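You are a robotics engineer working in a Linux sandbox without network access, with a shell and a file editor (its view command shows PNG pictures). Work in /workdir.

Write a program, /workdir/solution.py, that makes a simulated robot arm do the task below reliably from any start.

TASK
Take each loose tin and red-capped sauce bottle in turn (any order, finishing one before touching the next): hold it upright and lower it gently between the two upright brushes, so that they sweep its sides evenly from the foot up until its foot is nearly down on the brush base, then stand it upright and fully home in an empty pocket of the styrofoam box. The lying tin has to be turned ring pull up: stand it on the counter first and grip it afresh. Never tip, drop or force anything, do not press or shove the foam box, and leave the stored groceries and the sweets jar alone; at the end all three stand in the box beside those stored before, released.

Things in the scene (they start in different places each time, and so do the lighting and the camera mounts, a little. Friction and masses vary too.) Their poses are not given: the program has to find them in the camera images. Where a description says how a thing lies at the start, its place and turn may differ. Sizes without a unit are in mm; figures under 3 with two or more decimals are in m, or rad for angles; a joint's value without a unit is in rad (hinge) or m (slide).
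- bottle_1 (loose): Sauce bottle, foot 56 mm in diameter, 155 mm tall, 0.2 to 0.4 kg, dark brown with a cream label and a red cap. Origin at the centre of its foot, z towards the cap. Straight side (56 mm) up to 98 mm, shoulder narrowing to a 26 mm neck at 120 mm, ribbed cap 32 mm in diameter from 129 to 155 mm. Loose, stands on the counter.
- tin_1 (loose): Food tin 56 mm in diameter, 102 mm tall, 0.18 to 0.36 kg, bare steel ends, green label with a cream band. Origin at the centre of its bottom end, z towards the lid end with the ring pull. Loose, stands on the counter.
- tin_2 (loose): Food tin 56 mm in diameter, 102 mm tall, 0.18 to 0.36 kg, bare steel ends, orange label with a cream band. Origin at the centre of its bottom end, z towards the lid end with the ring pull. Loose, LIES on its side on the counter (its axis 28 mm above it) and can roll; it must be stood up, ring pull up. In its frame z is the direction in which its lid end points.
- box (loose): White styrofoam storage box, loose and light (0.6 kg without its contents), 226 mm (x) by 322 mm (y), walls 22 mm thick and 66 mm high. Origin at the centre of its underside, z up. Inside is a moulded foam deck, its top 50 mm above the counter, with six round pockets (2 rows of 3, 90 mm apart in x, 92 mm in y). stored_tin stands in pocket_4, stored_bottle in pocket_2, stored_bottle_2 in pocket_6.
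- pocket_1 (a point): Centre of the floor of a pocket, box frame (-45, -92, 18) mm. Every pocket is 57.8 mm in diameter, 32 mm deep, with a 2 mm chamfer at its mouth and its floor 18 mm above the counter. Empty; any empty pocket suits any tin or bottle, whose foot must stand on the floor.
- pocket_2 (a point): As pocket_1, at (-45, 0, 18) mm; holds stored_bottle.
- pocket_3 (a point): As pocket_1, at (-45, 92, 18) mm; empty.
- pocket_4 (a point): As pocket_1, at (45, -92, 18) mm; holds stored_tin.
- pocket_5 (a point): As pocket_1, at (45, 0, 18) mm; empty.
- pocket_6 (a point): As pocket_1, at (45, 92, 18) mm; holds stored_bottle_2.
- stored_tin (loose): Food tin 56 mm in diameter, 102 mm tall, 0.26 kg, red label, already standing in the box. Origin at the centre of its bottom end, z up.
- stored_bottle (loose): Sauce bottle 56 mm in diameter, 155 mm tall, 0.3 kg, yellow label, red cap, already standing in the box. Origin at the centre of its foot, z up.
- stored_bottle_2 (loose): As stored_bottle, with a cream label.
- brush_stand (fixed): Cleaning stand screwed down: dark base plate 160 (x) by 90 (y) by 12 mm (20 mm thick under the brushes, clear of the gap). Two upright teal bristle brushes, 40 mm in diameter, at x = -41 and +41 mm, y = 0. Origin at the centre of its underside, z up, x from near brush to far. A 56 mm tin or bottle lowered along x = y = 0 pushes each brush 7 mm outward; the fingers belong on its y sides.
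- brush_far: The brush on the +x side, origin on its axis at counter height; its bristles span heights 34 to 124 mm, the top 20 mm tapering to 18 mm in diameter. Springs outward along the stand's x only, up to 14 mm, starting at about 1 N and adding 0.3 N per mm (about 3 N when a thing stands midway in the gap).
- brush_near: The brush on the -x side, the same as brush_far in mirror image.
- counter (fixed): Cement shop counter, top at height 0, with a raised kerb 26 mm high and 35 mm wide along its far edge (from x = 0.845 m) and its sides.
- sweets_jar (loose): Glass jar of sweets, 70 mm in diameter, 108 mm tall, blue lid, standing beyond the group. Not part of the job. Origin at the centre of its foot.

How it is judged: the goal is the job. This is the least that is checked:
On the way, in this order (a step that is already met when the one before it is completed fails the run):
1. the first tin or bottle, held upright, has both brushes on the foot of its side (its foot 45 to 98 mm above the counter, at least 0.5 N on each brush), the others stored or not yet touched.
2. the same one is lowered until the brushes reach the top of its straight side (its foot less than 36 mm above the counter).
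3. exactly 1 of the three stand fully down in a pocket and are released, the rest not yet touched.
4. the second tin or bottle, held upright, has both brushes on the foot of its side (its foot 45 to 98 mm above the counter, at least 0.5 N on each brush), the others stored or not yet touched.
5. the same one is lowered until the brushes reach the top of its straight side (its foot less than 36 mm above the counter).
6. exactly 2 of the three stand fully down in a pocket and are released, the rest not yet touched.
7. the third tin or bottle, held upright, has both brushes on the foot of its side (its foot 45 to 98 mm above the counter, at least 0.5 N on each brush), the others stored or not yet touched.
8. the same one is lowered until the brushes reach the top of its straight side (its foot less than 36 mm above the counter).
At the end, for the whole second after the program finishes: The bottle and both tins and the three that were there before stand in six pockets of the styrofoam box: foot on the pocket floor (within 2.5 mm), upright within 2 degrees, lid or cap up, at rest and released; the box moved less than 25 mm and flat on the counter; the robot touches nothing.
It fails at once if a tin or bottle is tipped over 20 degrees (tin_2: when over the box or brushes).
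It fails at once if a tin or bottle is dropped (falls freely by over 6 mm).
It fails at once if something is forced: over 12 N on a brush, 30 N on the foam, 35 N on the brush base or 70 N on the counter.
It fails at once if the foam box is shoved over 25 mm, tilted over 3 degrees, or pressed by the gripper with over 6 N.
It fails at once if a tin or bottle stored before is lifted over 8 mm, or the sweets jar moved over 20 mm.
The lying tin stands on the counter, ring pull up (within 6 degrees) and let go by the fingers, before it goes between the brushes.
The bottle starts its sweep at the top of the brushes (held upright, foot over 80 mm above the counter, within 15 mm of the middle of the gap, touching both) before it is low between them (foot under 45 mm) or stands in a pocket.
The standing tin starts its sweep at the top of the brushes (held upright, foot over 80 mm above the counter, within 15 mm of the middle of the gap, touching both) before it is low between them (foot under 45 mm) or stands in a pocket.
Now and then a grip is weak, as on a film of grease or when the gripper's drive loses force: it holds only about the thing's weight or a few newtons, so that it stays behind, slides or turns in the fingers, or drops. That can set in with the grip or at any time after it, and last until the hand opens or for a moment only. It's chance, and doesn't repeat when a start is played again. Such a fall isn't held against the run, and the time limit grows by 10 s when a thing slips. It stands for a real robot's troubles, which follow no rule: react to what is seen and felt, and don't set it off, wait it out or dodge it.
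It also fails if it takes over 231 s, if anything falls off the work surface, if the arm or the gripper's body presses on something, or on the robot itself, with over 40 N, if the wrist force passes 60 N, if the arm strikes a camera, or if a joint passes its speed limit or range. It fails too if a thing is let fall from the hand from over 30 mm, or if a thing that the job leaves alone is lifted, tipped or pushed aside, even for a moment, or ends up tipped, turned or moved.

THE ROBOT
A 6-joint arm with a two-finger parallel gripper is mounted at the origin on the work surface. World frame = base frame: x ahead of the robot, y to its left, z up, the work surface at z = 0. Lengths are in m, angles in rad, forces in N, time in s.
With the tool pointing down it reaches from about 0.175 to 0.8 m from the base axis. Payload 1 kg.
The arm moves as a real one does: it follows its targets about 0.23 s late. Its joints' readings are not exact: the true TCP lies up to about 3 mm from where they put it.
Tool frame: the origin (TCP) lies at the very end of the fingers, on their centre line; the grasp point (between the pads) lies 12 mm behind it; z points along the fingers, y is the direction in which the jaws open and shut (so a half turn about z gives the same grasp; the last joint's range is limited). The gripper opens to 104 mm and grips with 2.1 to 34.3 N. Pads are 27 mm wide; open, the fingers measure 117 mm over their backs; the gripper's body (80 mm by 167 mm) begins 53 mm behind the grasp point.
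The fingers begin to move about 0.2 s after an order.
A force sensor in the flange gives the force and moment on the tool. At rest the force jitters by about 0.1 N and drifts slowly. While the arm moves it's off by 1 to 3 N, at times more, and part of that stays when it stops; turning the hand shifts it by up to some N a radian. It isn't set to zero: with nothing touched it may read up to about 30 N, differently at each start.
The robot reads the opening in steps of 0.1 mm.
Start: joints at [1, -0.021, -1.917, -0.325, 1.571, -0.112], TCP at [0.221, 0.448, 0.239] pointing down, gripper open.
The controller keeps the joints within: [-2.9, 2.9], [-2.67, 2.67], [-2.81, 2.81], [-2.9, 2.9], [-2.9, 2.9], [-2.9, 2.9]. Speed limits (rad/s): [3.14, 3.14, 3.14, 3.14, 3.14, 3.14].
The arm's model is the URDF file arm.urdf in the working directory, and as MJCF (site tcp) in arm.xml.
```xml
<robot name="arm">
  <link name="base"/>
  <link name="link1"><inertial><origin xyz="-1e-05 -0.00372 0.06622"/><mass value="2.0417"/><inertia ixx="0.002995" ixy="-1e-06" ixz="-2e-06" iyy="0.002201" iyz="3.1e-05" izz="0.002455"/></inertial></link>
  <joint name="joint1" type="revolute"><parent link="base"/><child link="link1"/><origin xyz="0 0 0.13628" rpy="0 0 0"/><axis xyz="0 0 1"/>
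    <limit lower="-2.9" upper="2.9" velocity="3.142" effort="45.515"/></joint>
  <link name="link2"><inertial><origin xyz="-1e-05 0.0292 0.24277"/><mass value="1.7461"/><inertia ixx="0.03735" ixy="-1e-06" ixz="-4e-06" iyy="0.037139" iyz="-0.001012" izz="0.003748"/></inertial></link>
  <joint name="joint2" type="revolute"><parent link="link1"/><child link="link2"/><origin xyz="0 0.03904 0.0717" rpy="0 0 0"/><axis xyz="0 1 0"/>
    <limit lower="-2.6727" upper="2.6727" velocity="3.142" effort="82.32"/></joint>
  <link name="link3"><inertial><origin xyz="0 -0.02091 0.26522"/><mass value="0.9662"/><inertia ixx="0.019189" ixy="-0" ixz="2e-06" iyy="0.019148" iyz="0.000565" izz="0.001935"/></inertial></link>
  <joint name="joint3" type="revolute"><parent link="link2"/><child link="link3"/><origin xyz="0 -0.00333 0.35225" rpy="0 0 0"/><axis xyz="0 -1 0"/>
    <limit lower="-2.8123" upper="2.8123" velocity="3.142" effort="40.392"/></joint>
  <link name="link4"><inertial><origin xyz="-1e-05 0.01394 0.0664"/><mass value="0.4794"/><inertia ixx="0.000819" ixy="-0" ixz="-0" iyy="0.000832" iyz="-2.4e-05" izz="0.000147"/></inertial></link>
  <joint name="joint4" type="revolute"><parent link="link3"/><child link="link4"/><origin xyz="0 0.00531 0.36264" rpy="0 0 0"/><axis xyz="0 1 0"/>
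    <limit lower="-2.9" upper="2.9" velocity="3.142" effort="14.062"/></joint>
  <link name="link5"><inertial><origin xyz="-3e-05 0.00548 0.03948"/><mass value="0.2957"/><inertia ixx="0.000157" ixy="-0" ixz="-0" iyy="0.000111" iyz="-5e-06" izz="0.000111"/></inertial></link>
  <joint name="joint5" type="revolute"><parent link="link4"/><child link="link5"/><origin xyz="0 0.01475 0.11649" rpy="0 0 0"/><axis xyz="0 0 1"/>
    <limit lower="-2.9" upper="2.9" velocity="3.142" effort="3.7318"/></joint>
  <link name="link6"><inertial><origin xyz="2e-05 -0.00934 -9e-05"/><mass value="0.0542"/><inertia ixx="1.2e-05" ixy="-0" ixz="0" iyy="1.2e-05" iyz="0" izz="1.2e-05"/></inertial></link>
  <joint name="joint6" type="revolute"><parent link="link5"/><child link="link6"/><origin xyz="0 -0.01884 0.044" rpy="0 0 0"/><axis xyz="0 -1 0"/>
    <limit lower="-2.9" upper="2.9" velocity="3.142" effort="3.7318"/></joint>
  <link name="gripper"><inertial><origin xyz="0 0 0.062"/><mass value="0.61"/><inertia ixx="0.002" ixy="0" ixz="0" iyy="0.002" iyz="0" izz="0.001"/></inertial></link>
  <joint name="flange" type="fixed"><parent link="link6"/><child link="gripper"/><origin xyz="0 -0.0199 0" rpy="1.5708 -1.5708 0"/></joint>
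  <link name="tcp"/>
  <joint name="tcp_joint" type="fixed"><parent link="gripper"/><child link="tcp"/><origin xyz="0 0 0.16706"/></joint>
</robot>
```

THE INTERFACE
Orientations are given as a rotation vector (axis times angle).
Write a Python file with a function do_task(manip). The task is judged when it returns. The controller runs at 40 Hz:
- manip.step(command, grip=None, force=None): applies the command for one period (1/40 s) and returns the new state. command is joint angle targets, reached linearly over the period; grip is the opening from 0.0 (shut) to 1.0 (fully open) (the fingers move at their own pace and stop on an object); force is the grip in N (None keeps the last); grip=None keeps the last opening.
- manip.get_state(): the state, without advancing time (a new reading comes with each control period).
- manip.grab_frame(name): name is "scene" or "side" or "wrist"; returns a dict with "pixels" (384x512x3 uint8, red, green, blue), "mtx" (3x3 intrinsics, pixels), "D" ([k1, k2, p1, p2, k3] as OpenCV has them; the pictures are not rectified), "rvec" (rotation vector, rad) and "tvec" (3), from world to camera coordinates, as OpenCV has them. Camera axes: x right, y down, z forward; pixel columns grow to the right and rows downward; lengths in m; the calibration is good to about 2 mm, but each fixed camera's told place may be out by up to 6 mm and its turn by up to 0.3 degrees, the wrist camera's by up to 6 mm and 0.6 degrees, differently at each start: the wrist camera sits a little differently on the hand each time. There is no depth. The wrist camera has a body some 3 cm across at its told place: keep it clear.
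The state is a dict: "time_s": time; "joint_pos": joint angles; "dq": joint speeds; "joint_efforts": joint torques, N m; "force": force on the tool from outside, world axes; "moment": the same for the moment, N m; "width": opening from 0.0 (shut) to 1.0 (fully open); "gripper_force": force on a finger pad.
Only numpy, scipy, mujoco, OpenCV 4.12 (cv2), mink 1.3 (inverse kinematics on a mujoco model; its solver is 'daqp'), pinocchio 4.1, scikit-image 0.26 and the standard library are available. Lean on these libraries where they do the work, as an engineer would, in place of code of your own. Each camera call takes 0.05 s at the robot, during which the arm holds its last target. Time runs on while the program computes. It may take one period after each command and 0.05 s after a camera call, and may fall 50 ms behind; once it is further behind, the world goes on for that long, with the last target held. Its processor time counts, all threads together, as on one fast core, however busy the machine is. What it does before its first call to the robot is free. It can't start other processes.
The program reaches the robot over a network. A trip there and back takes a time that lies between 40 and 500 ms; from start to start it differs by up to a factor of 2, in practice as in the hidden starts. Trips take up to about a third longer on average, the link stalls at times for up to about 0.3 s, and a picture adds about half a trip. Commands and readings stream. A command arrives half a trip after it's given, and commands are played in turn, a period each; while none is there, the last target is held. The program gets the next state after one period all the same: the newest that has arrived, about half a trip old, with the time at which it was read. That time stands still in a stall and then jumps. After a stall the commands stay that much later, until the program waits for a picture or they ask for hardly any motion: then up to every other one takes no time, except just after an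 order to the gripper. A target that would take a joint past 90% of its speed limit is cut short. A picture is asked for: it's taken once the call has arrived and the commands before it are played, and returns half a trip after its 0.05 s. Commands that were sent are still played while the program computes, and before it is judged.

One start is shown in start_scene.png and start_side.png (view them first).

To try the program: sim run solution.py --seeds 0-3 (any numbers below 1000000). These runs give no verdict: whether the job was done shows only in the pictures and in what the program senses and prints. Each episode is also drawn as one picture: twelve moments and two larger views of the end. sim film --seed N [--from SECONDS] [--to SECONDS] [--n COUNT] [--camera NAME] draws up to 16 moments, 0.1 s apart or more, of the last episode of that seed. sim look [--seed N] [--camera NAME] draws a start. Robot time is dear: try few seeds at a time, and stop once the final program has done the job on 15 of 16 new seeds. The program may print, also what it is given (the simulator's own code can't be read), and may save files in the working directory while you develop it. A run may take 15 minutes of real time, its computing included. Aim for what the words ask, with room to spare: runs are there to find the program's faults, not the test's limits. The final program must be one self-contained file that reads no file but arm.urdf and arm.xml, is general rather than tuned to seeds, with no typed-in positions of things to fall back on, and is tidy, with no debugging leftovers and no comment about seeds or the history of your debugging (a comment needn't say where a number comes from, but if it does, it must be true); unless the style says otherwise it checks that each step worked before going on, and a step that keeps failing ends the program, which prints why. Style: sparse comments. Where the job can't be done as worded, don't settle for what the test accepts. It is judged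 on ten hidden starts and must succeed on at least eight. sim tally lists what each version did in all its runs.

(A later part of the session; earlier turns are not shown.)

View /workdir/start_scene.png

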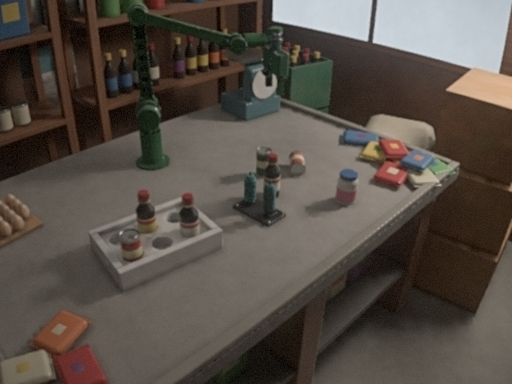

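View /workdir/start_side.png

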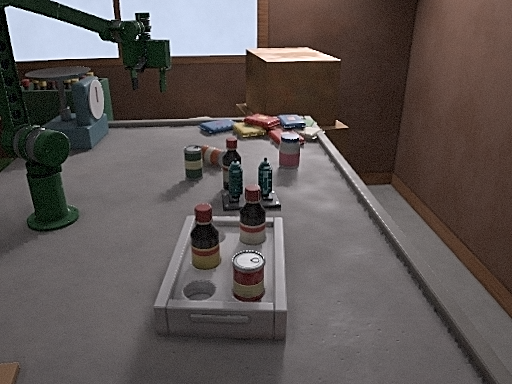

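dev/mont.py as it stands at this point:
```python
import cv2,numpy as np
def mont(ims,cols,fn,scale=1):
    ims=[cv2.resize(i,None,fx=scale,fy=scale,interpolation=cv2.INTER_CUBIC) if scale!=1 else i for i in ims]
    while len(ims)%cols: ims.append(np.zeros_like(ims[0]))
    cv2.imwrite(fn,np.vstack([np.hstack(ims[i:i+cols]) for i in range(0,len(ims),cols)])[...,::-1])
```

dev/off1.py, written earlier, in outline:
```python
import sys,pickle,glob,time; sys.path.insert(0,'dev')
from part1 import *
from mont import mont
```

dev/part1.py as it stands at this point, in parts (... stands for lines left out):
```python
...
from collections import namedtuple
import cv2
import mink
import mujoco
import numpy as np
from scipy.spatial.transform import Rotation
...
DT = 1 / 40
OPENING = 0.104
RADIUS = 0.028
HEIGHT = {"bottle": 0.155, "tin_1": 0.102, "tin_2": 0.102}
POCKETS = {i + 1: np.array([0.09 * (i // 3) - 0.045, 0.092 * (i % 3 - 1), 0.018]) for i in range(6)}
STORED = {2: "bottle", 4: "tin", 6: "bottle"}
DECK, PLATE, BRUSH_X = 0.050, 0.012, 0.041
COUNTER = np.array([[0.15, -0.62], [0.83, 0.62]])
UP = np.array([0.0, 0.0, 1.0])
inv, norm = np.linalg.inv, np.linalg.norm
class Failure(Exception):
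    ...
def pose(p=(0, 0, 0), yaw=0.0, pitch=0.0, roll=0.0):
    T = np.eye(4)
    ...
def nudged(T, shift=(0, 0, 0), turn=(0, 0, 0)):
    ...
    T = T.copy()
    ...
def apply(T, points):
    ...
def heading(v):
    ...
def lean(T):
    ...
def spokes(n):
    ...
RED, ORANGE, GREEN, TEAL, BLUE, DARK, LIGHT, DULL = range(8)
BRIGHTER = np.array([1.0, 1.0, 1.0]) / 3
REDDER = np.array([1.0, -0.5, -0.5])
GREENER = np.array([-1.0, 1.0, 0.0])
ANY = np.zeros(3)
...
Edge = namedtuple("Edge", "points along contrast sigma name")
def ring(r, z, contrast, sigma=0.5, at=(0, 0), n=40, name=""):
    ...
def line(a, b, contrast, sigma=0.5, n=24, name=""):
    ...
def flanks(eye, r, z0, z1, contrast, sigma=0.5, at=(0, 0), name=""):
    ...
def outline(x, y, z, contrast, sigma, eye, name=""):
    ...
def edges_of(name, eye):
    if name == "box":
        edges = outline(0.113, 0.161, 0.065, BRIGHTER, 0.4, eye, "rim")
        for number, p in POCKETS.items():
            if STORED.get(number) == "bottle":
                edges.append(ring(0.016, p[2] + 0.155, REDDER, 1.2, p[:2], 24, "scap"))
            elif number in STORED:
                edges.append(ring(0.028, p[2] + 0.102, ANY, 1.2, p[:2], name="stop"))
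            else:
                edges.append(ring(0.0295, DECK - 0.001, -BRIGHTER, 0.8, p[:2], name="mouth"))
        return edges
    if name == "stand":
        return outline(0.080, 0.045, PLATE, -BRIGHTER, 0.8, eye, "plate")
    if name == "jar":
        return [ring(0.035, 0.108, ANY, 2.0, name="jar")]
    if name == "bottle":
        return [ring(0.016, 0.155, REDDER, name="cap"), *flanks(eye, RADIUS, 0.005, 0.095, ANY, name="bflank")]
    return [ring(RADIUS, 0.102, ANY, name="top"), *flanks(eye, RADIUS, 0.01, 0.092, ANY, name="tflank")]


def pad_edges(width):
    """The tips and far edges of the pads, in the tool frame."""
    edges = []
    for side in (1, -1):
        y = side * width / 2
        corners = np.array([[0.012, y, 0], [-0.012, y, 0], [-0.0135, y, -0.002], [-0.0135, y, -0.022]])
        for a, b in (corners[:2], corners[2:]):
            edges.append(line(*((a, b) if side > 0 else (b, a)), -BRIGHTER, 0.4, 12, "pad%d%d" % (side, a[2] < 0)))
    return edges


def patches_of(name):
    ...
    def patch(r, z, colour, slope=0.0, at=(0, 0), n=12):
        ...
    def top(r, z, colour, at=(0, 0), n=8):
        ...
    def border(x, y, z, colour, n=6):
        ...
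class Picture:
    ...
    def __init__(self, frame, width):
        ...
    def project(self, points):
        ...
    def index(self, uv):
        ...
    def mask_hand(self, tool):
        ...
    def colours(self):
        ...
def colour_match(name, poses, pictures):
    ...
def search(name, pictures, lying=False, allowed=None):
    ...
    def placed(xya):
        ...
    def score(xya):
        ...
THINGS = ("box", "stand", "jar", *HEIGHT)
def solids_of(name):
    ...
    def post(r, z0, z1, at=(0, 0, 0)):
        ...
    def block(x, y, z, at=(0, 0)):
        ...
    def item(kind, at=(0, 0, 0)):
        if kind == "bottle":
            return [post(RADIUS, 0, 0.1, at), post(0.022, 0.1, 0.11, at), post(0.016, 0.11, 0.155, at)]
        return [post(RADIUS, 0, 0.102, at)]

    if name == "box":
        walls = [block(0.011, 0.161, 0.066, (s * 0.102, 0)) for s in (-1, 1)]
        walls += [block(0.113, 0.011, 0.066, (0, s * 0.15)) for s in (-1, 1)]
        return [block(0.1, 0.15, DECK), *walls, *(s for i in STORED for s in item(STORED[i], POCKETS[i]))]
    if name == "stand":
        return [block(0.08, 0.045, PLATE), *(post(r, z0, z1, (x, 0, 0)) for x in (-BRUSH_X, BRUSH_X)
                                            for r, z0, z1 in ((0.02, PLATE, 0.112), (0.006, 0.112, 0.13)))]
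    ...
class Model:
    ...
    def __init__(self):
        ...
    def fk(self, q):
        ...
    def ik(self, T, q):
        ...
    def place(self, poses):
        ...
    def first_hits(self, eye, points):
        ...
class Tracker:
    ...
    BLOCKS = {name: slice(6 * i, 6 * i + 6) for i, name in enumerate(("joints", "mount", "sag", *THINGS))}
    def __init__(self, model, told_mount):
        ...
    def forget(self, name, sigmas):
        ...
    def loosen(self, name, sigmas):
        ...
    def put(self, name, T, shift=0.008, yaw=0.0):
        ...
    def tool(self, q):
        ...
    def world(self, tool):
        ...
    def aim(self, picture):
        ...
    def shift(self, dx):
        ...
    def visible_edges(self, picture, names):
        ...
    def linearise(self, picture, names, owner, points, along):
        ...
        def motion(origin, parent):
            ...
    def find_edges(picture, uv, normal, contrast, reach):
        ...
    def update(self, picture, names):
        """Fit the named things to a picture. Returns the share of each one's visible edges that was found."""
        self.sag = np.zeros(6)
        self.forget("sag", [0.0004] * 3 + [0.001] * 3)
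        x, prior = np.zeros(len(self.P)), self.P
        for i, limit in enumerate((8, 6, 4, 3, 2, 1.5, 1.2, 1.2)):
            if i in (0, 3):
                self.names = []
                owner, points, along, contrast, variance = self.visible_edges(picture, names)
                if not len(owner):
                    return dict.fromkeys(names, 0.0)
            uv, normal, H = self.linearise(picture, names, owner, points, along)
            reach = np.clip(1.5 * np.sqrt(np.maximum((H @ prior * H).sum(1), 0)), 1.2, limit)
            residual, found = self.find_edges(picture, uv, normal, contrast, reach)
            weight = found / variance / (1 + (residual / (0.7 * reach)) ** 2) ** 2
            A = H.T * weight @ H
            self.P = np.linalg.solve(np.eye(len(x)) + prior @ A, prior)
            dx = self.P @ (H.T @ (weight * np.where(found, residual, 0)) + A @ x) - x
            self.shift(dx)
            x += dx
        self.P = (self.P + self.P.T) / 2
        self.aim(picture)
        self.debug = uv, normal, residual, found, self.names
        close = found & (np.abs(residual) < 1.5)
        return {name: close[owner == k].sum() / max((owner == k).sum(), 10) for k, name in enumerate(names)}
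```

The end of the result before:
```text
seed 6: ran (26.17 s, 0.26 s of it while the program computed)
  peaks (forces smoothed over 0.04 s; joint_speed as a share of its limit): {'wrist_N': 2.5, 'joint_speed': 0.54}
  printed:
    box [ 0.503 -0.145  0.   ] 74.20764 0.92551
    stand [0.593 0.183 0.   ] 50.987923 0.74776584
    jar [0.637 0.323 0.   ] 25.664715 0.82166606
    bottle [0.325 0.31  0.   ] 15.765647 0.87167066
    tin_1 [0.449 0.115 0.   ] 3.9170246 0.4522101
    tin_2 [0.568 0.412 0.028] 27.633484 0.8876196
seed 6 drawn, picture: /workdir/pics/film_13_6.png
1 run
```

```bash
cd /workdir; sim run dev/probe2.py --seeds 7-9 | grep -v drawn; cd dev; python -c "
import pickle,glob
from mont import *
D=pickle.load(open('../data/p2_0.pkl','rb'))
mont([d[0]['pixels'] for d in D[1:]],3,'../pics/a.png')
mont([d[0]['pixels'] for k in (1,2,3) for d in pickle.load(open('../data/p2_%d.pkl'%k,'rb'))[-3:]],3,'../pics/b.png')
"
```

View /workdir/pics/a.png

View /workdir/pics/b.png

```text
seed 7: ran (26.57 s, 0.3 s of it while the program computed)
  peaks (forces smoothed over 0.04 s; joint_speed as a share of its limit): {'wrist_N': 2.39, 'joint_speed': 0.54}
  printed:
    box [ 0.5   -0.116  0.   ] 85.86688 0.9557047
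    stand [0.451 0.123 0.   ] 45.21714 0.7568684
    jar [0.642 0.288 0.   ] 23.809757 0.78053284
    bottle [0.513 0.249 0.   ] 46.63136 0.8982785
    tin_1 [0.646 0.165 0.   ] 13.684897 0.7357831
    tin_2 [0.288 0.385 0.028] 20.723598 0.8540268
seed 8: ran (26.07 s, 0.3 s of it while the program computed)
  peaks (forces smoothed over 0.04 s; joint_speed as a share of its limit): {'wrist_N': 2.49, 'joint_speed': 0.53}
  printed:
    box [ 0.591 -0.086  0.   ] 101.23768 0.92583495
    stand [0.541 0.182 0.   ] 50.04399 0.7231286
    jar [0.691 0.337 0.   ] 23.532265 0.7987572
    bottle [0.547 0.288 0.   ] 46.380547 0.8969261
    tin_1 [0.405 0.247 0.   ] -0.40979004 0.27660972
    tin_2 [0.429 0.352 0.028] 22.32423 0.7938167
seed 9: ran (25.82 s, 0.28 s of it while the program computed)
  peaks (forces smoothed over 0.04 s; joint_speed as a share of its limit): {'wrist_N': 2.39, 'joint_speed': 0.54}
  printed:
    box [ 0.54  -0.212  0.   ] 66.71466 0.93316096
    stand [0.584 0.116 0.   ] 33.610588 0.5826982
    jar [0.664 0.309 0.   ] 21.371696 0.7402229
    bottle [0.527 0.26  0.   ] 36.884624 0.77416104
    tin_1 [0.441 0.222 0.   ] -2.0799737 0.20606181
    tin_2 [0.383 0.29  0.028] 20.730896 0.84599036
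3 run
```

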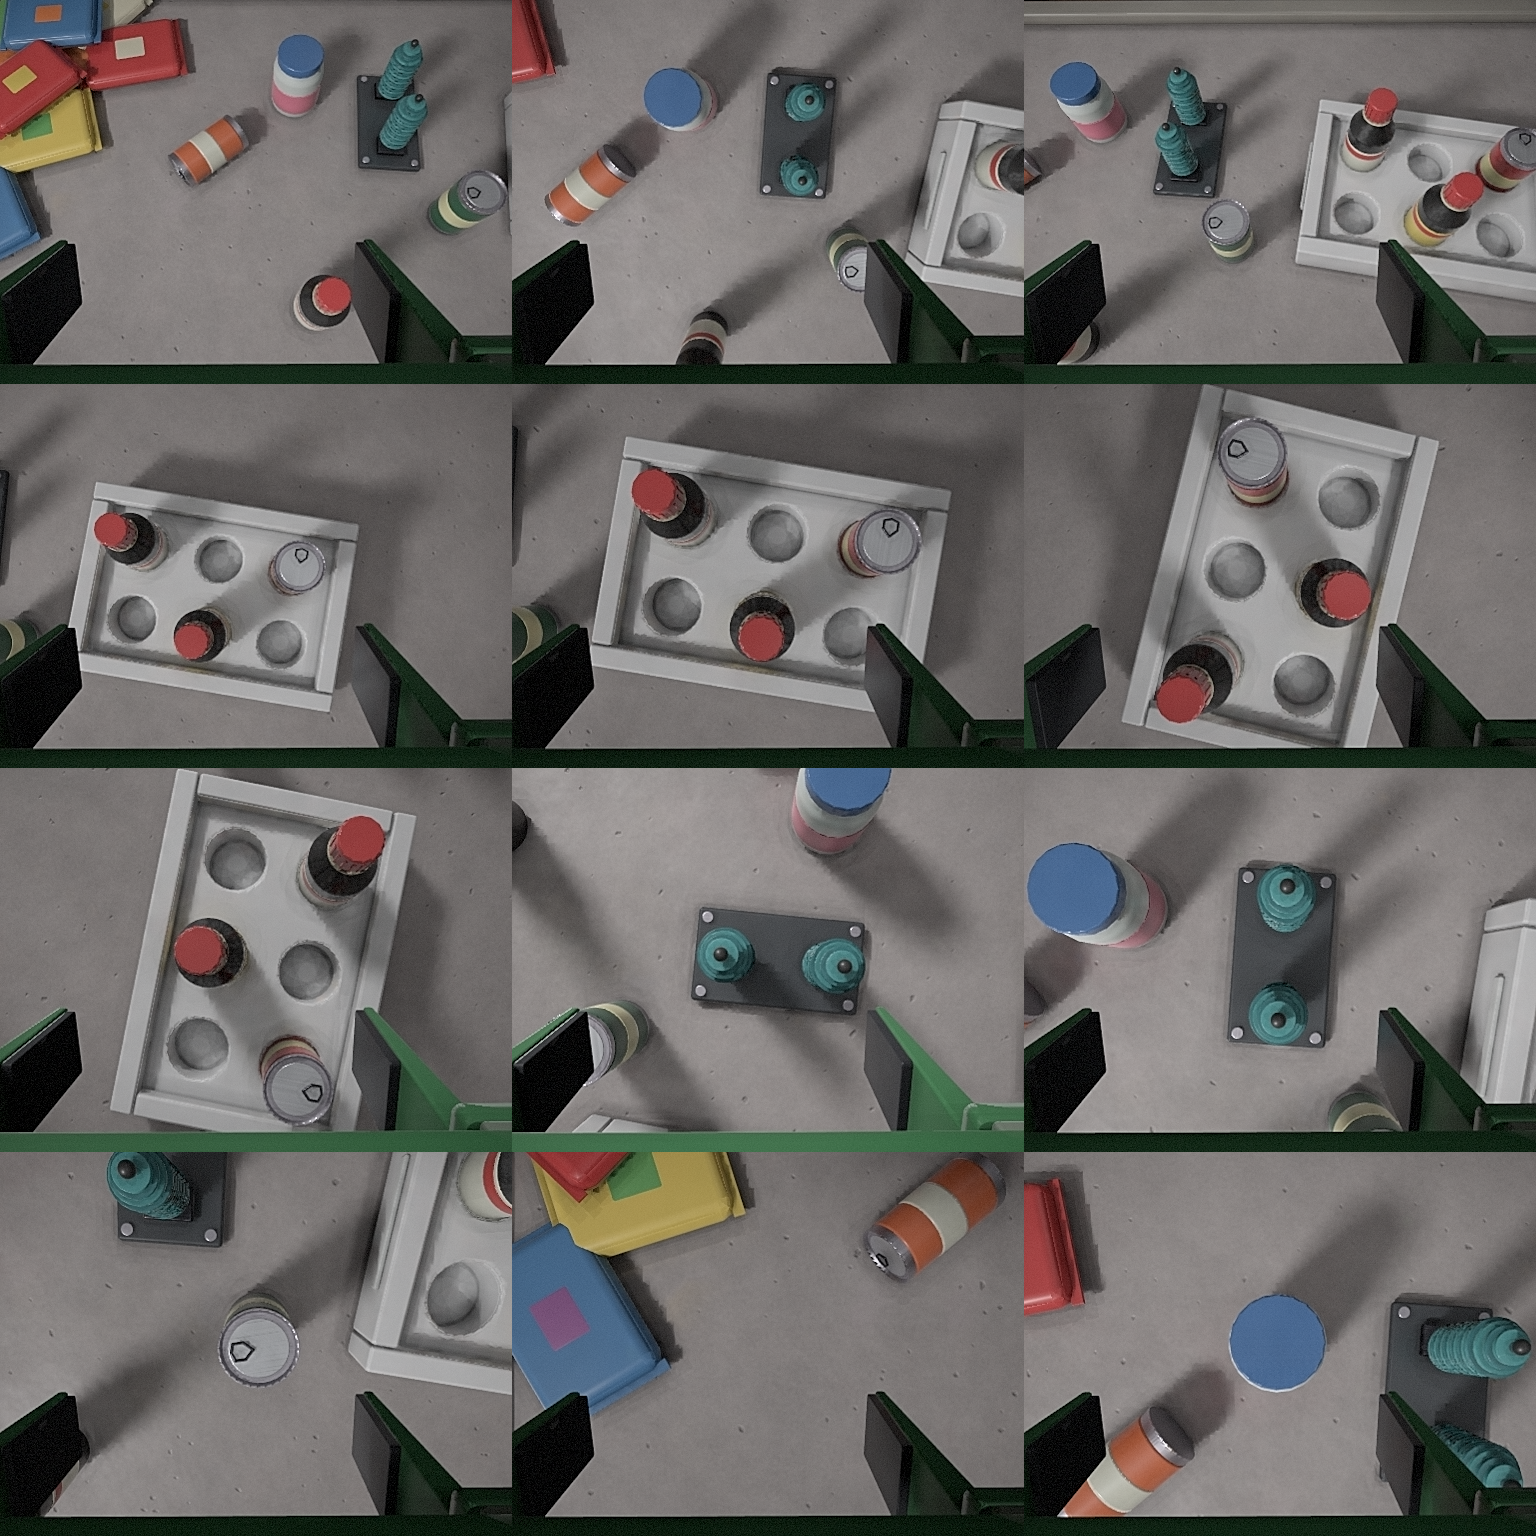

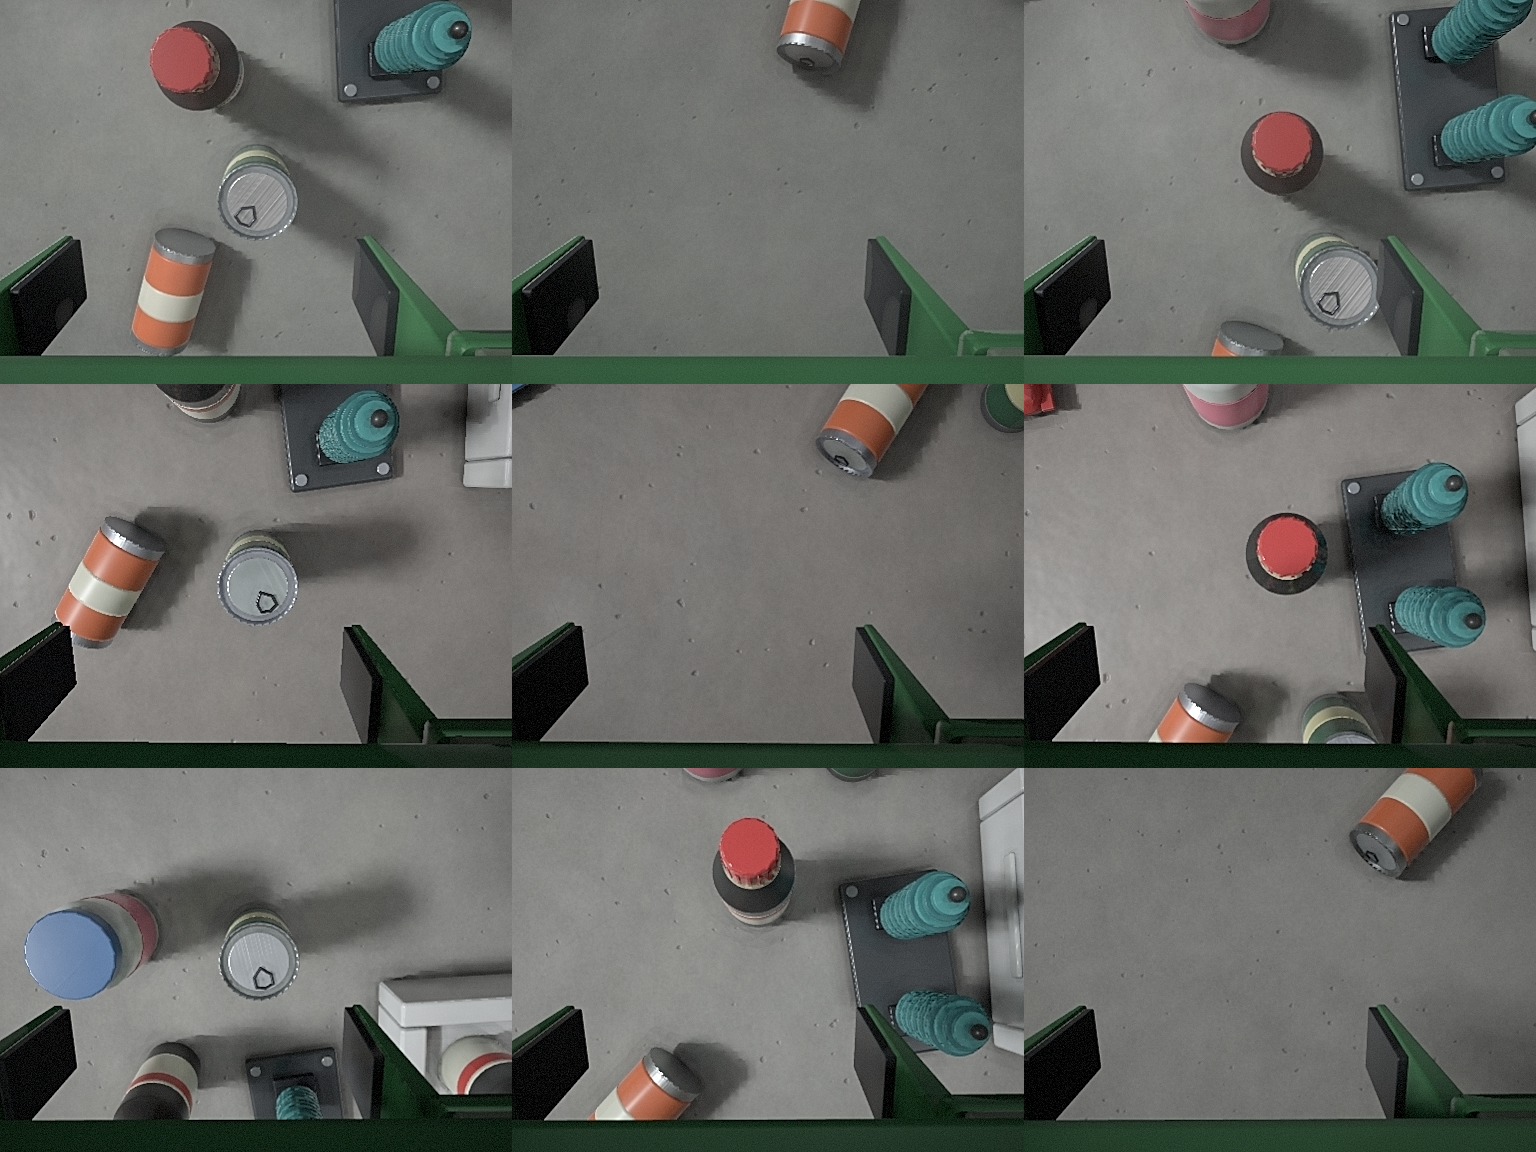

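```bash
cd /workdir; cat > dev/off2.py <<'E'
import sys,pickle,glob,time; sys.path.insert(0,'dev')
from off1 import *
def load(fn):
    D=pickle.load(open(fn,'rb')); model=Model(); pics=[]
    for f,s,q in D:
        p=Picture(f,OPENING)
        if not pics: tr=Tracker(model,inv(model.fk(s['joint_pos']))@p.told)
        p.q=model.ik(p.told@inv(tr.told_mount),q); tr.aim(p); pics.append(p)
    return tr,pics
def samp(p,P): return cv2.remap(p.rgb,p.project(P).astype(np.float32),None,cv2.INTER_CUBIC).clip(0,255).astype(np.uint8)
if __name__=='__main__':
  out=[];out2=[];out3=[]
  for fn in sorted(glob.glob('data/p2_*')):
    tr,pics=load(fn)
    T,sc,sh=search('box',pics[1:5]); tr.put('box',T,yaw=.05); res={}
    for p in pics[4:8]+pics[3:4]:
        r=tr.update(p,['box']); uv,n,rr,f,nm=tr.debug; nm=np.array(nm)
        print(r,{str(k):(round(float(np.median(rr[f&(nm==k)])),2),round(float(np.std(rr[f&(nm==k)])),2)) for k in sorted(set(nm))},tr.sag*1e3)
    print('mount',(tr.poses['mount']-tr.told_mount)[:3,3]*1e3,'off',tr.offsets*1e3, np.sqrt(np.diag(tr.P))[:12]*1e3)
    tr.sag[:]=0
    for p in pics: tr.aim(p)
    al=lambda P:(abs(apply(inv(tr.poses['box']),P)[:,:2])>(.113,.161)).any(1)
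    T=search('stand',pics[8:10])[0]
    g=np.mgrid[-.06:.06:.00025,-.1:.1:.00025].transpose(1,2,0)[...,::-1]
    for z in (.013,.128):
        P=apply(T,np.dstack([g,np.full(g.shape[:2],z)])); ims=[samp(p,P) for p in (pics[8],pics[9],pics[2])]
        out.append(np.dstack([i[...,1] for i in ims]))
    p=pics[4]; tool=tr.aim(p)
    g=np.mgrid[.02:-.02:-.0001,-.05:.01:.0001].transpose(1,2,0)
    for sd in (-1,1):
        im=samp(p,apply(tool,np.dstack([g[...,0],np.full(g.shape[:2],sd*.052),g[...,1]]))); im=cv2.convertScaleAbs(im,alpha=2)
        im[[65,335],::3]=(255,0,0); im[::3,500]=(255,0,0); out2.append(im)
  mont(out,2,'pics/a.png'); mont(out2,2,'pics/b.png')
E
python dev/off2.py
```

View /workdir/pics/a.png

View /workdir/pics/b.png

```text
{'box': np.float64(0.9823008849557522)} {'mouth': (0.21, 0.62), 'rim': (0.01, 0.24), 'scap': (0.4, 0.59), 'stop': (0.24, 0.8)} [-0.0047  0.0042  0.0183 -0.0724 -0.0036 -0.0015]
{'box': np.float64(0.9597523219814241)} {'mouth': (0.39, 0.77), 'rim': (-0.0, 0.24), 'scap': (0.25, 0.91), 'stop': (0.51, 0.93)} [-0.0627  0.0663 -0.102   0.0045  0.1157 -0.0086]
{'box': np.float64(0.950920245398773)} {'mouth': (0.01, 0.88), 'rim': (-0.0, 0.27), 'scap': (0.5, 0.8), 'stop': (0.64, 1.04)} [ 0.0207 -0.0046 -0.0709 -0.2081  0.0105 -0.094 ]
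{'box': np.float64(0.9537037037037037)} {'mouth': (0.14, 0.91), 'rim': (-0.03, 0.25), 'scap': (0.58, 0.71), 'stop': (0.75, 1.02)} [-0.1514  0.0044 -0.0438 -0.0963  0.2455 -0.1227]
{'box': np.float64(0.918918918918919)} {'mouth': (0.33, 0.45), 'rim': (-0.04, 0.24), 'scap': (0.01, 0.84), 'stop': (0.33, 1.16)} [-0.0076  0.2201 -0.0552  0.6202  0.0839  0.0934]
mount [-0.0122 -2.6289 -1.8928] off [-0.      0.3098  0.5728 -1.5843 -3.836   0.3104] [   nan 1.6829 1.7792 2.2349 1.2891 3.5623 0.6925 0.7374 0.9357 1.6617 1.5195 4.2111]
{'box': np.float64(0.9805013927576601)} {'mouth': (0.24, 0.65), 'rim': (0.04, 0.21), 'scap': (0.57, 0.46), 'stop': (-0.33, 0.7)} [-0.0026  0.001   0.038  -0.0259  0.056  -0.0074]
{'box': np.float64(0.9594202898550724)} {'mouth': (0.08, 0.76), 'rim': (0.01, 0.18), 'scap': (0.51, 0.69), 'stop': (-0.3, 0.81)} [ 0.135   0.0104  0.0184 -0.0126 -0.1144  0.0424]
{'box': np.float64(0.9387755102040817)} {'mouth': (0.18, 0.81), 'rim': (0.05, 0.21), 'scap': (0.69, 0.73), 'stop': (-0.16, 0.85)} [ 0.0252 -0.0105  0.0016 -0.0642 -0.0927  0.0432]
{'box': np.float64(0.9491525423728814)} {'mouth': (0.02, 0.81), 'rim': (0.01, 0.17), 'scap': (0.67, 0.68), 'stop': (0.02, 0.69)} [-0.0019  0.084  -0.1257  0.1141  0.0439  0.1534]
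{'box': np.float64(0.9230769230769231)} {'mouth': (0.28, 0.67), 'rim': (0.02, 0.13), 'scap': (0.29, 0.97), 'stop': (0.48, 0.43)} [-0.0039  0.1012 -0.0116  0.1997  0.0113  0.2432]
mount [ 0.3569 -2.6068 -3.383 ] off [ 0.     -0.2926  0.974  -1.6099 -3.7671  0.237 ] [   nan 1.694  1.7769 2.2704 1.3569 3.5538 0.7291 0.7588 0.9632 1.636  1.5842 4.1576]
{'box': np.float64(0.9463276836158192)} {'mouth': (0.25, 0.74), 'rim': (0.02, 0.42), 'scap': (0.61, 0.73), 'stop': (-0.15, 0.98)} [-0.0074 -0.0015  0.0494  0.005   0.003   0.0052]
{'box': np.float64(0.9472140762463344)} {'mouth': (0.43, 0.84), 'rim': (0.0, 0.19), 'scap': (0.4, 0.7), 'stop': (0.39, 0.94)} [ 0.1894  0.1769 -0.1435  0.2148 -0.2912  0.0182]
{'box': np.float64(0.9517684887459807)} {'mouth': (0.29, 0.93), 'rim': (0.06, 0.13), 'scap': (0.34, 0.76), 'stop': (0.43, 0.91)} [-0.0121  0.0108  0.1684 -0.1376 -0.0052 -0.0438]
{'box': np.float64(0.9431438127090301)} {'mouth': (0.12, 0.95), 'rim': (0.01, 0.15), 'scap': (0.37, 0.76), 'stop': (0.53, 0.82)} [-0.0854  0.0971  0.008   0.1202  0.1562 -0.0854]
{'box': np.float64(0.9577922077922078)} {'mouth': (0.23, 0.68), 'rim': (-0.05, 0.3), 'scap': (0.16, 0.87), 'stop': (0.3, 0.5)} [ 0.0952  0.1175 -0.0802  0.4637 -0.1519  0.2626]
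mount [ 1.3235  1.8728 -4.0458] off [-0.     -0.89    1.1218 -1.5753 -3.4256 -0.3093] [   nan 1.5315 1.7705 2.1684 1.2379 3.5426 0.6824 0.7026 0.9524 1.5207 1.5099 4.1412]
{'box': np.float64(0.956140350877193)} {'mouth': (0.14, 0.76), 'rim': (0.08, 0.34), 'scap': (0.43, 0.56), 'stop': (0.46, 0.74)} [-0.0027  0.0024  0.0499 -0.0569 -0.0494  0.0014]
{'box': np.float64(0.9264705882352942)} {'mouth': (0.33, 1.02), 'rim': (0.0, 0.29), 'scap': (0.4, 0.75), 'stop': (0.37, 0.94)} [-0.0725  0.0355 -0.2379  0.0653  0.1437  0.0402]
{'box': np.float64(0.9172185430463576)} {'mouth': (0.16, 1.0), 'rim': (0.1, 0.21), 'scap': (0.07, 1.07), 'stop': (0.59, 0.9)} [ 0.0041  0.0241  0.2911 -0.1714 -0.0639 -0.0725]
{'box': np.float64(0.8933333333333333)} {'mouth': (0.0, 1.08), 'rim': (0.02, 0.19), 'scap': (0.3, 0.81), 'stop': (0.45, 0.91)} [-0.1971 -0.0967  0.1124 -0.2559  0.3616 -0.0633]
{'box': np.float64(0.9647058823529412)} {'mouth': (0.13, 0.68), 'rim': (0.01, 0.21), 'scap': (0.22, 0.8), 'stop': (-0.01, 0.7)} [ 0.0637  0.312  -0.1227  1.0063 -0.0378  0.4759]
mount [-0.1858  1.2989 -4.5567] off [ 0.     -1.1332  1.0141 -2.5605 -3.1099  1.535 ] [   nan 1.7136 1.7916 2.2834 1.3303 3.5538 0.705  0.719  0.9116 1.6165 1.5616 4.2267]
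/workdir/dev/off2.py:19: RuntimeWarning: invalid value encountered in sqrt
  print('mount',(tr.poses['mount']-tr.told_mount)[:3,3]*1e3,'off',tr.offsets*1e3, np.sqrt(np.diag(tr.P))[:12]*1e3)
```

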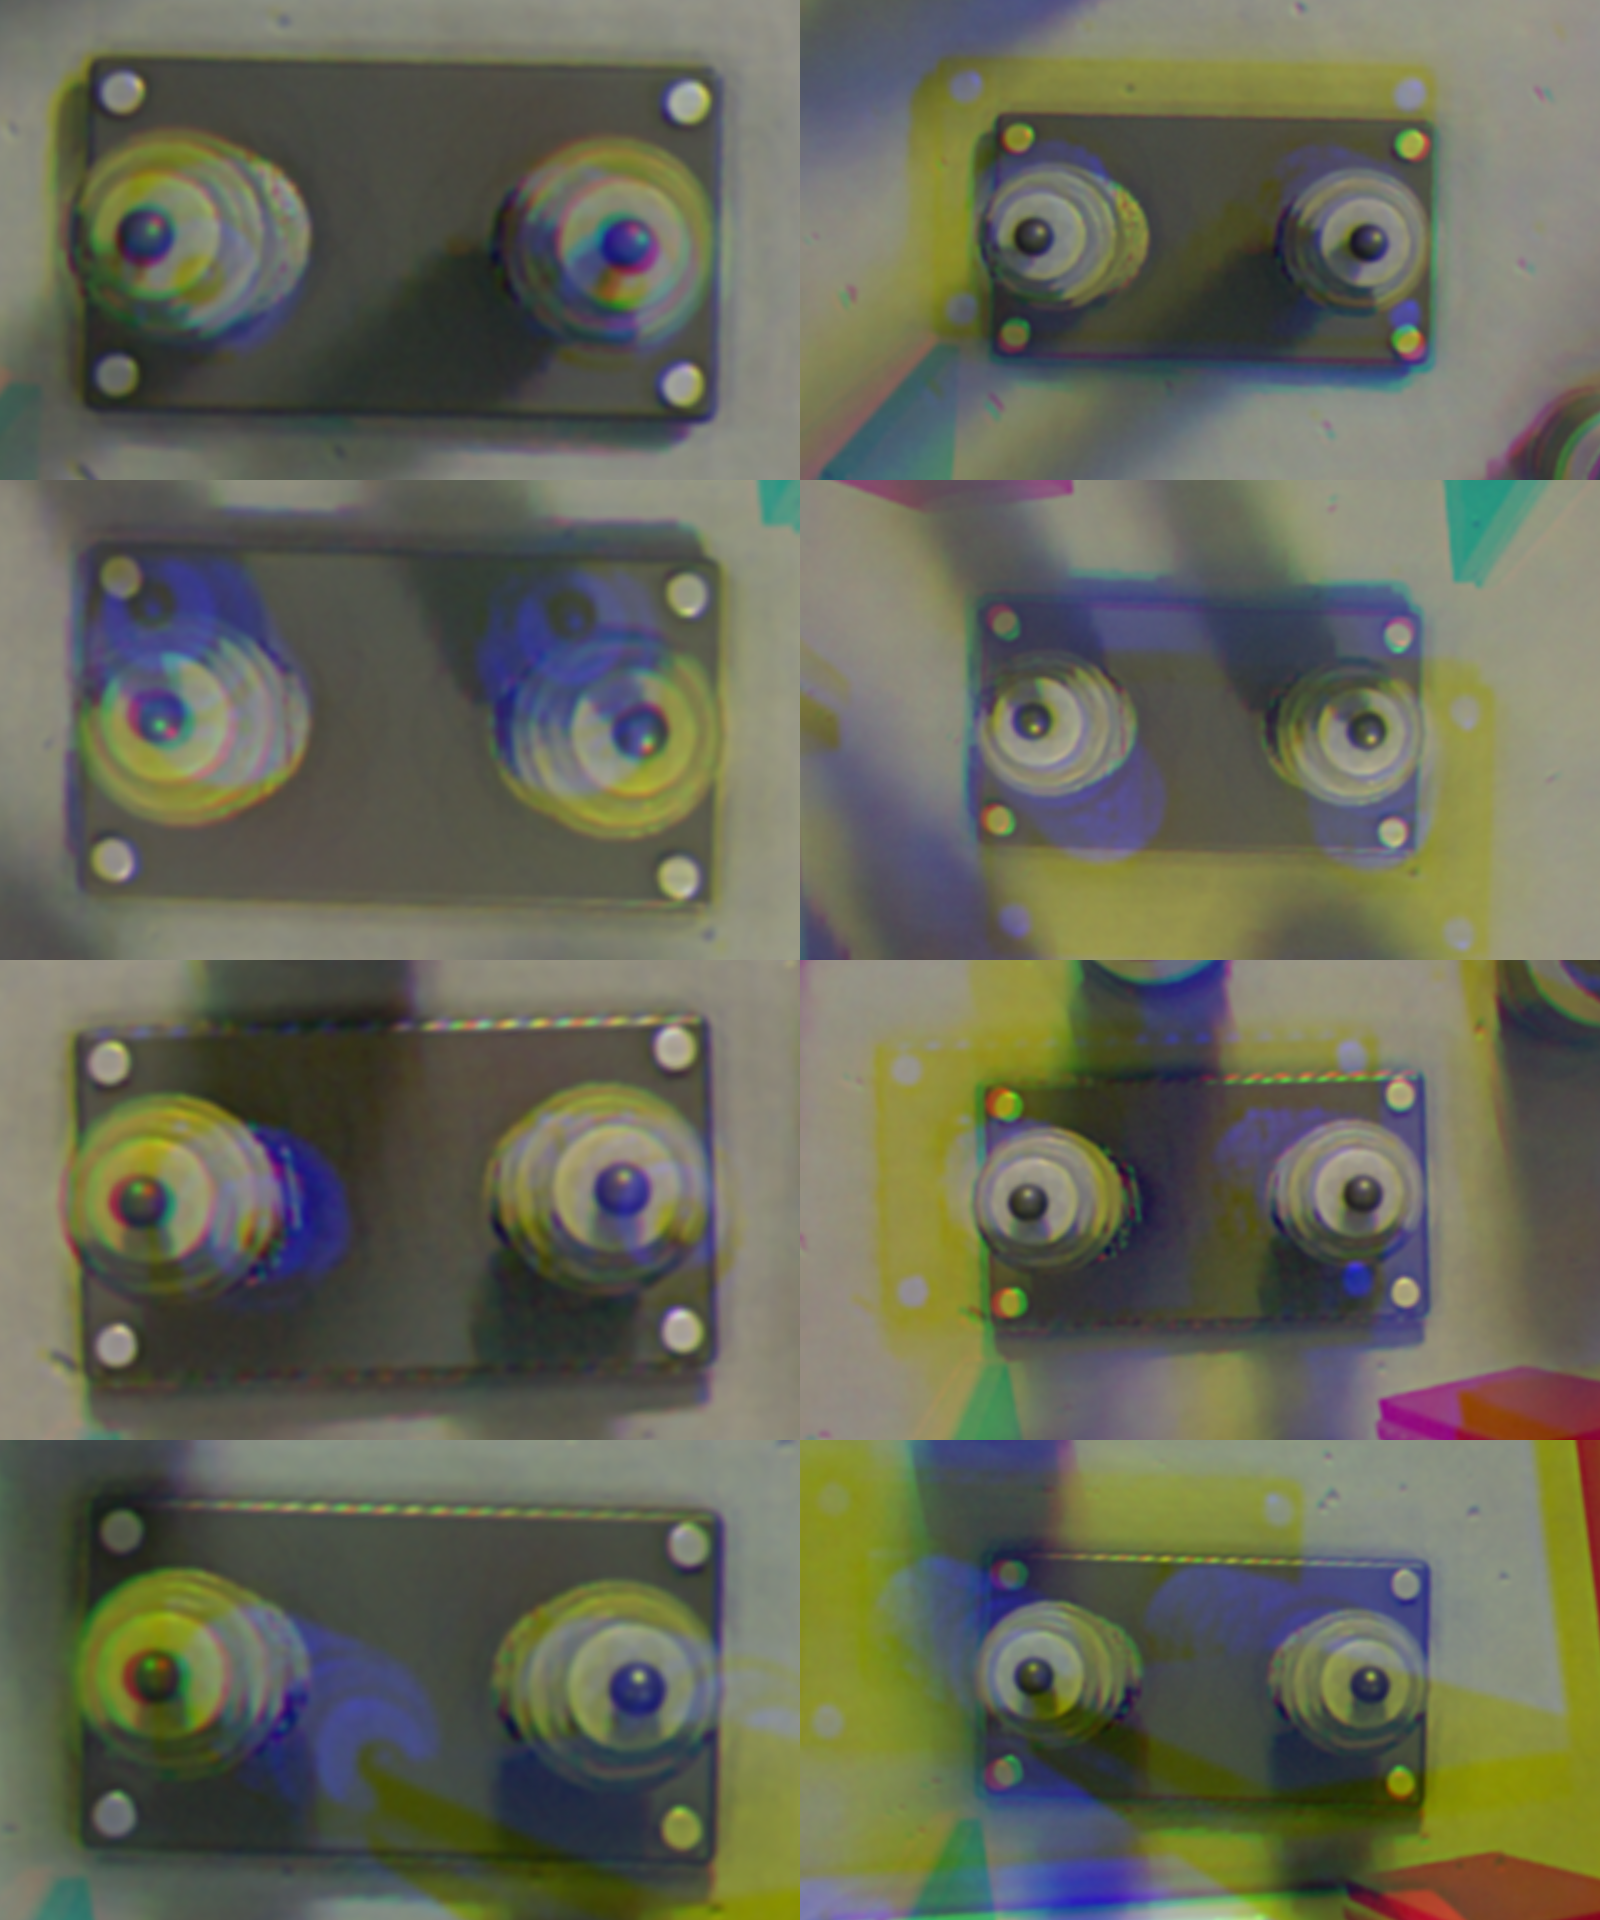

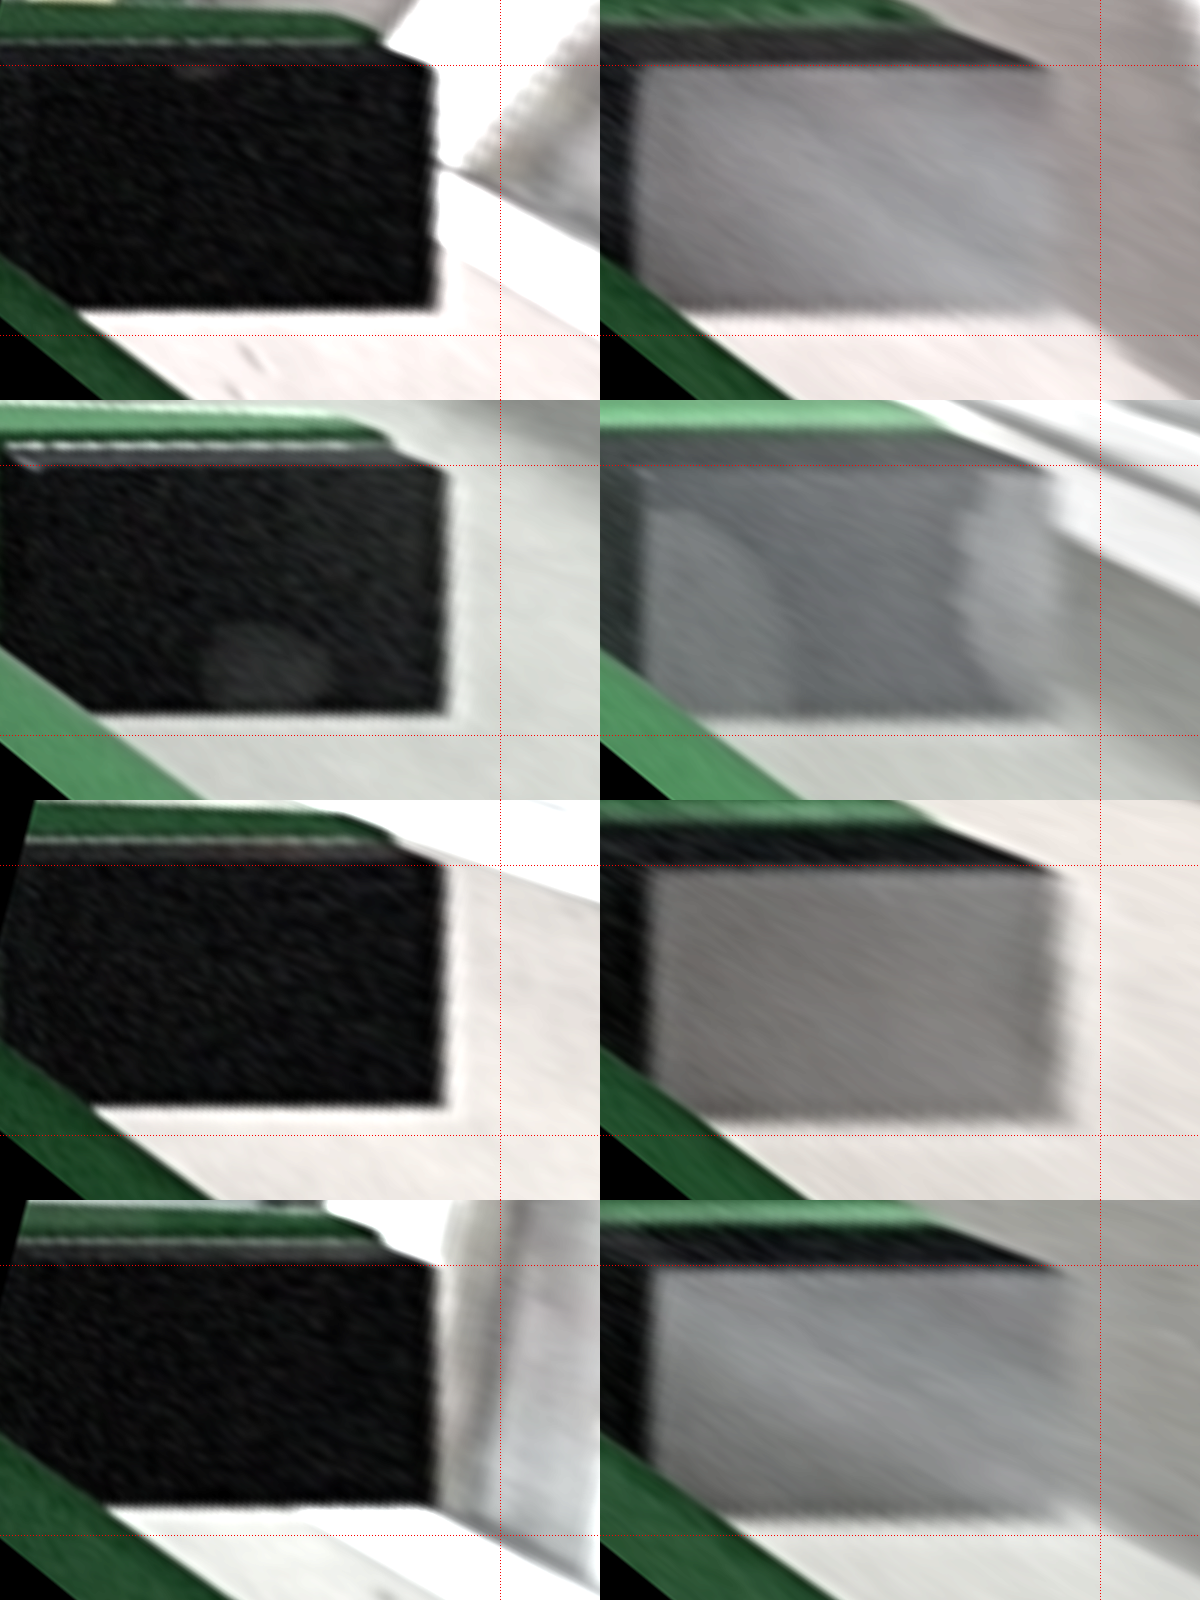

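```bash
cd /workdir; python - <<'E'
s=open('dev/part1.py').read()
s=s.replace('''        return outline(0.080, 0.045, PLATE, -BRIGHTER, 0.8, eye, "plate")''','''        screws = [ring(0.005, 0.014, BRIGHTER, 0.7, (x, y), 12, "screw") for x in (-0.07, 0.07) for y in (-0.035, 0.035)]
        return screws + [ring(0.0045, 0.128, -GREENER, 0.7, (x, 0), 12, "knob") for x in (-BRUSH_X, BRUSH_X)]''')
s=s.replace("(0.006, 0.112, 0.13)","(0.004, 0.112, 0.128)")
s=s.replace("[0.012, y, 0], [-0.012, y, 0], [-0.0135, y, -0.002], [-0.0135, y, -0.022]","[0.01, y, -0.002], [-0.01, y, -0.002], [-0.0125, y, -0.005], [-0.0125, y, -0.025]")
s=s.replace('"pad%d%d" % (side, a[2] < 0)','"pad%d" % (a[2] < -.003)')
s=s.replace("self.debug = uv,","self.dbg2 = H, owner, points, along, variance\n        self.debug = uv,")
open('dev/part1.py','w').write(s)
E
cat > dev/ba.py <<'E'
import sys; sys.path.insert(0,'dev')
from off2 import *
import scipy.sparse as sp, scipy.sparse.linalg as sl
cols={}; rows=[]; prior={}
def col(k,s): prior[k]=s; return cols.setdefault(k,len(cols))
for si,fn in enumerate(sorted(glob.glob('data/p2_*'))):
    tr,pics=load(fn); P0=np.sqrt(np.diag(tr.P))
    T,sc,sh=search('box',pics[1:5]); tr.put('box',T,yaw=.05)
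    for p in pics[4:8]: tr.update(p,['box'])
    for p in pics: tr.aim(p)
    al=lambda P:(abs(apply(inv(tr.poses['box']),P)[:,:2])>(.113,.161)).any(1)
    for n in ('stand','bottle','tin_2','jar'): tr.put(n,search(n,pics[1:10],n=='tin_2',al)[0],.003,yaw=.04*(n in('stand','tin_2')))
    tr.put('tin_1',search('tin_1',pics[1:],False,al)[0],.004)
    names=['box','stand','bottle','tin_1','tin_2','pads']
    for p in [pics[9],pics[8]]+pics[1:]: tr.update(p,names)
    st=(tr.offsets.copy(),{k:v.copy() for k,v in tr.poses.items()}); ims=[]
    m=tr.poses['mount']; x0=np.r_[tr.offsets,(m-tr.told_mount)[:3,3],Rotation.from_matrix(m[:3,:3]@tr.told_mount[:3,:3].T).as_rotvec()]
    for j in range(12):
        if P0[j]>0: rows.append(({col((si,j),None):1/P0[j]},-x0[j]/P0[j]))
    print(x0*1e3)
    for vi,p in enumerate(pics[1:]):
        tr.P[:]=0; tr.update(p,names); ims.append(overlay(tr,p,1.5))
        uv,nr,r,f,nm=tr.debug; H,ow,pts,along,var=tr.dbg2
        r=r+H[:,12:18]@tr.sag
        for i in np.flatnonzero(f&(abs(tr.debug[2])<2.2)):
            w=1/np.sqrt(var[i]); d={}
            for j in np.flatnonzero(H[i]):
                if j==0: continue
                if j<12: d[col((si,j),None)]=H[i,j]*w
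                elif j<18: d[col((si,vi,j),[.0004,.001][j>14])]=H[i,j]*w
                elif j%6 in (0,1,5): d[col((si,j),.02)]=H[i,j]*w
            n=names[ow[i]]
            g=-H[i,6:9] if n=='pads' else H[i,tr.BLOCKS[n]][:3]@tr.poses[n][:3,:3]
            k=nm[i]; out=np.cross(along[i],UP)
            if k=='rim': k+='xy'[int(abs(out[1])>.5)]
            if k=='pad0': d[col((k,'z'),.005)]=g[2]*w
            elif k=='pad1': d[col((k,'x'),.005)]=g[0]*w
            elif 'flank' in k: d[col((k,'r'),.002)]=g[:2]@pts[i,:2]/.028*w
            else:
                d[col((k,'r'),.002)]=g@out*w; d[col((k,'z'),.0003 if k in('cap','scap','stop','top') else .004)]=g[2]*w
            if k=='screw': d[col((k,'x'),.002)]=g[0]*np.sign(pts[i,0])*w; d[col((k,'y'),.002)]=g[1]*np.sign(pts[i,1])*w
            if len(sys.argv)>1:
                d[col(('f',''),.02)]=nr[i]@(uv[i]-p.K[:2,2])*w
                d[col(('k1',''),.02)]=nr[i]@(uv[i]-p.K[:2,2])*w*norm(uv[i]-p.K[:2,2])**2/408**2
            rows.append((d,r[i]*w))
    mont(ims,3,'pics/o_%d.png'%si)
for k,s in prior.items():
    if s: rows.append(({cols[k]:1/s},0))
A=sp.lil_matrix((len(rows),len(cols)))
for i,(d,_) in enumerate(rows): A[i,list(d)]=list(d.values())
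A=A.tocsr(); b=np.array([r[1] for r in rows]); C=inv((A.T@A).toarray()); x=C@(A.T@b)
for k in sorted(k for k in cols if isinstance(k[0],str)): print(k,round(x[cols[k]]*1e3,2),'+-',round(np.sqrt(C[cols[k],cols[k]])*1e3,2))
for si in range(4): print(np.array([x[cols[si,j]] for j in range(1,12)])*1e3)
E
python dev/ba.py; python dev/ba.py f
```

```text
[-0.     -1.6637  7.6067  4.7274 -5.1579  3.2921 -1.3969 -2.5232  1.898  -3.3846  3.5848  2.327 ]
[-0.     -1.6637  7.6067  4.7274 -5.1579  3.2921 -1.3969 -2.5232  1.898  -3.3846  3.5848  2.327 ]
Traceback (most recent call last):
  File "/workdir/dev/ba.py", line 30, in <module>
    elif j<18: d[col((si,vi,j),[.0004,.001][j>14])]=H[i,j]*w
                               ~~~~~~~~~~~~^^^^^^
TypeError: list indices must be integers or slices, not numpy.bool
Traceback (most recent call last):
  File "/workdir/dev/ba.py", line 30, in <module>
    elif j<18: d[col((si,vi,j),[.0004,.001][j>14])]=H[i,j]*w
                               ~~~~~~~~~~~~^^^^^^
TypeError: list indices must be integers or slices, not numpy.bool
```

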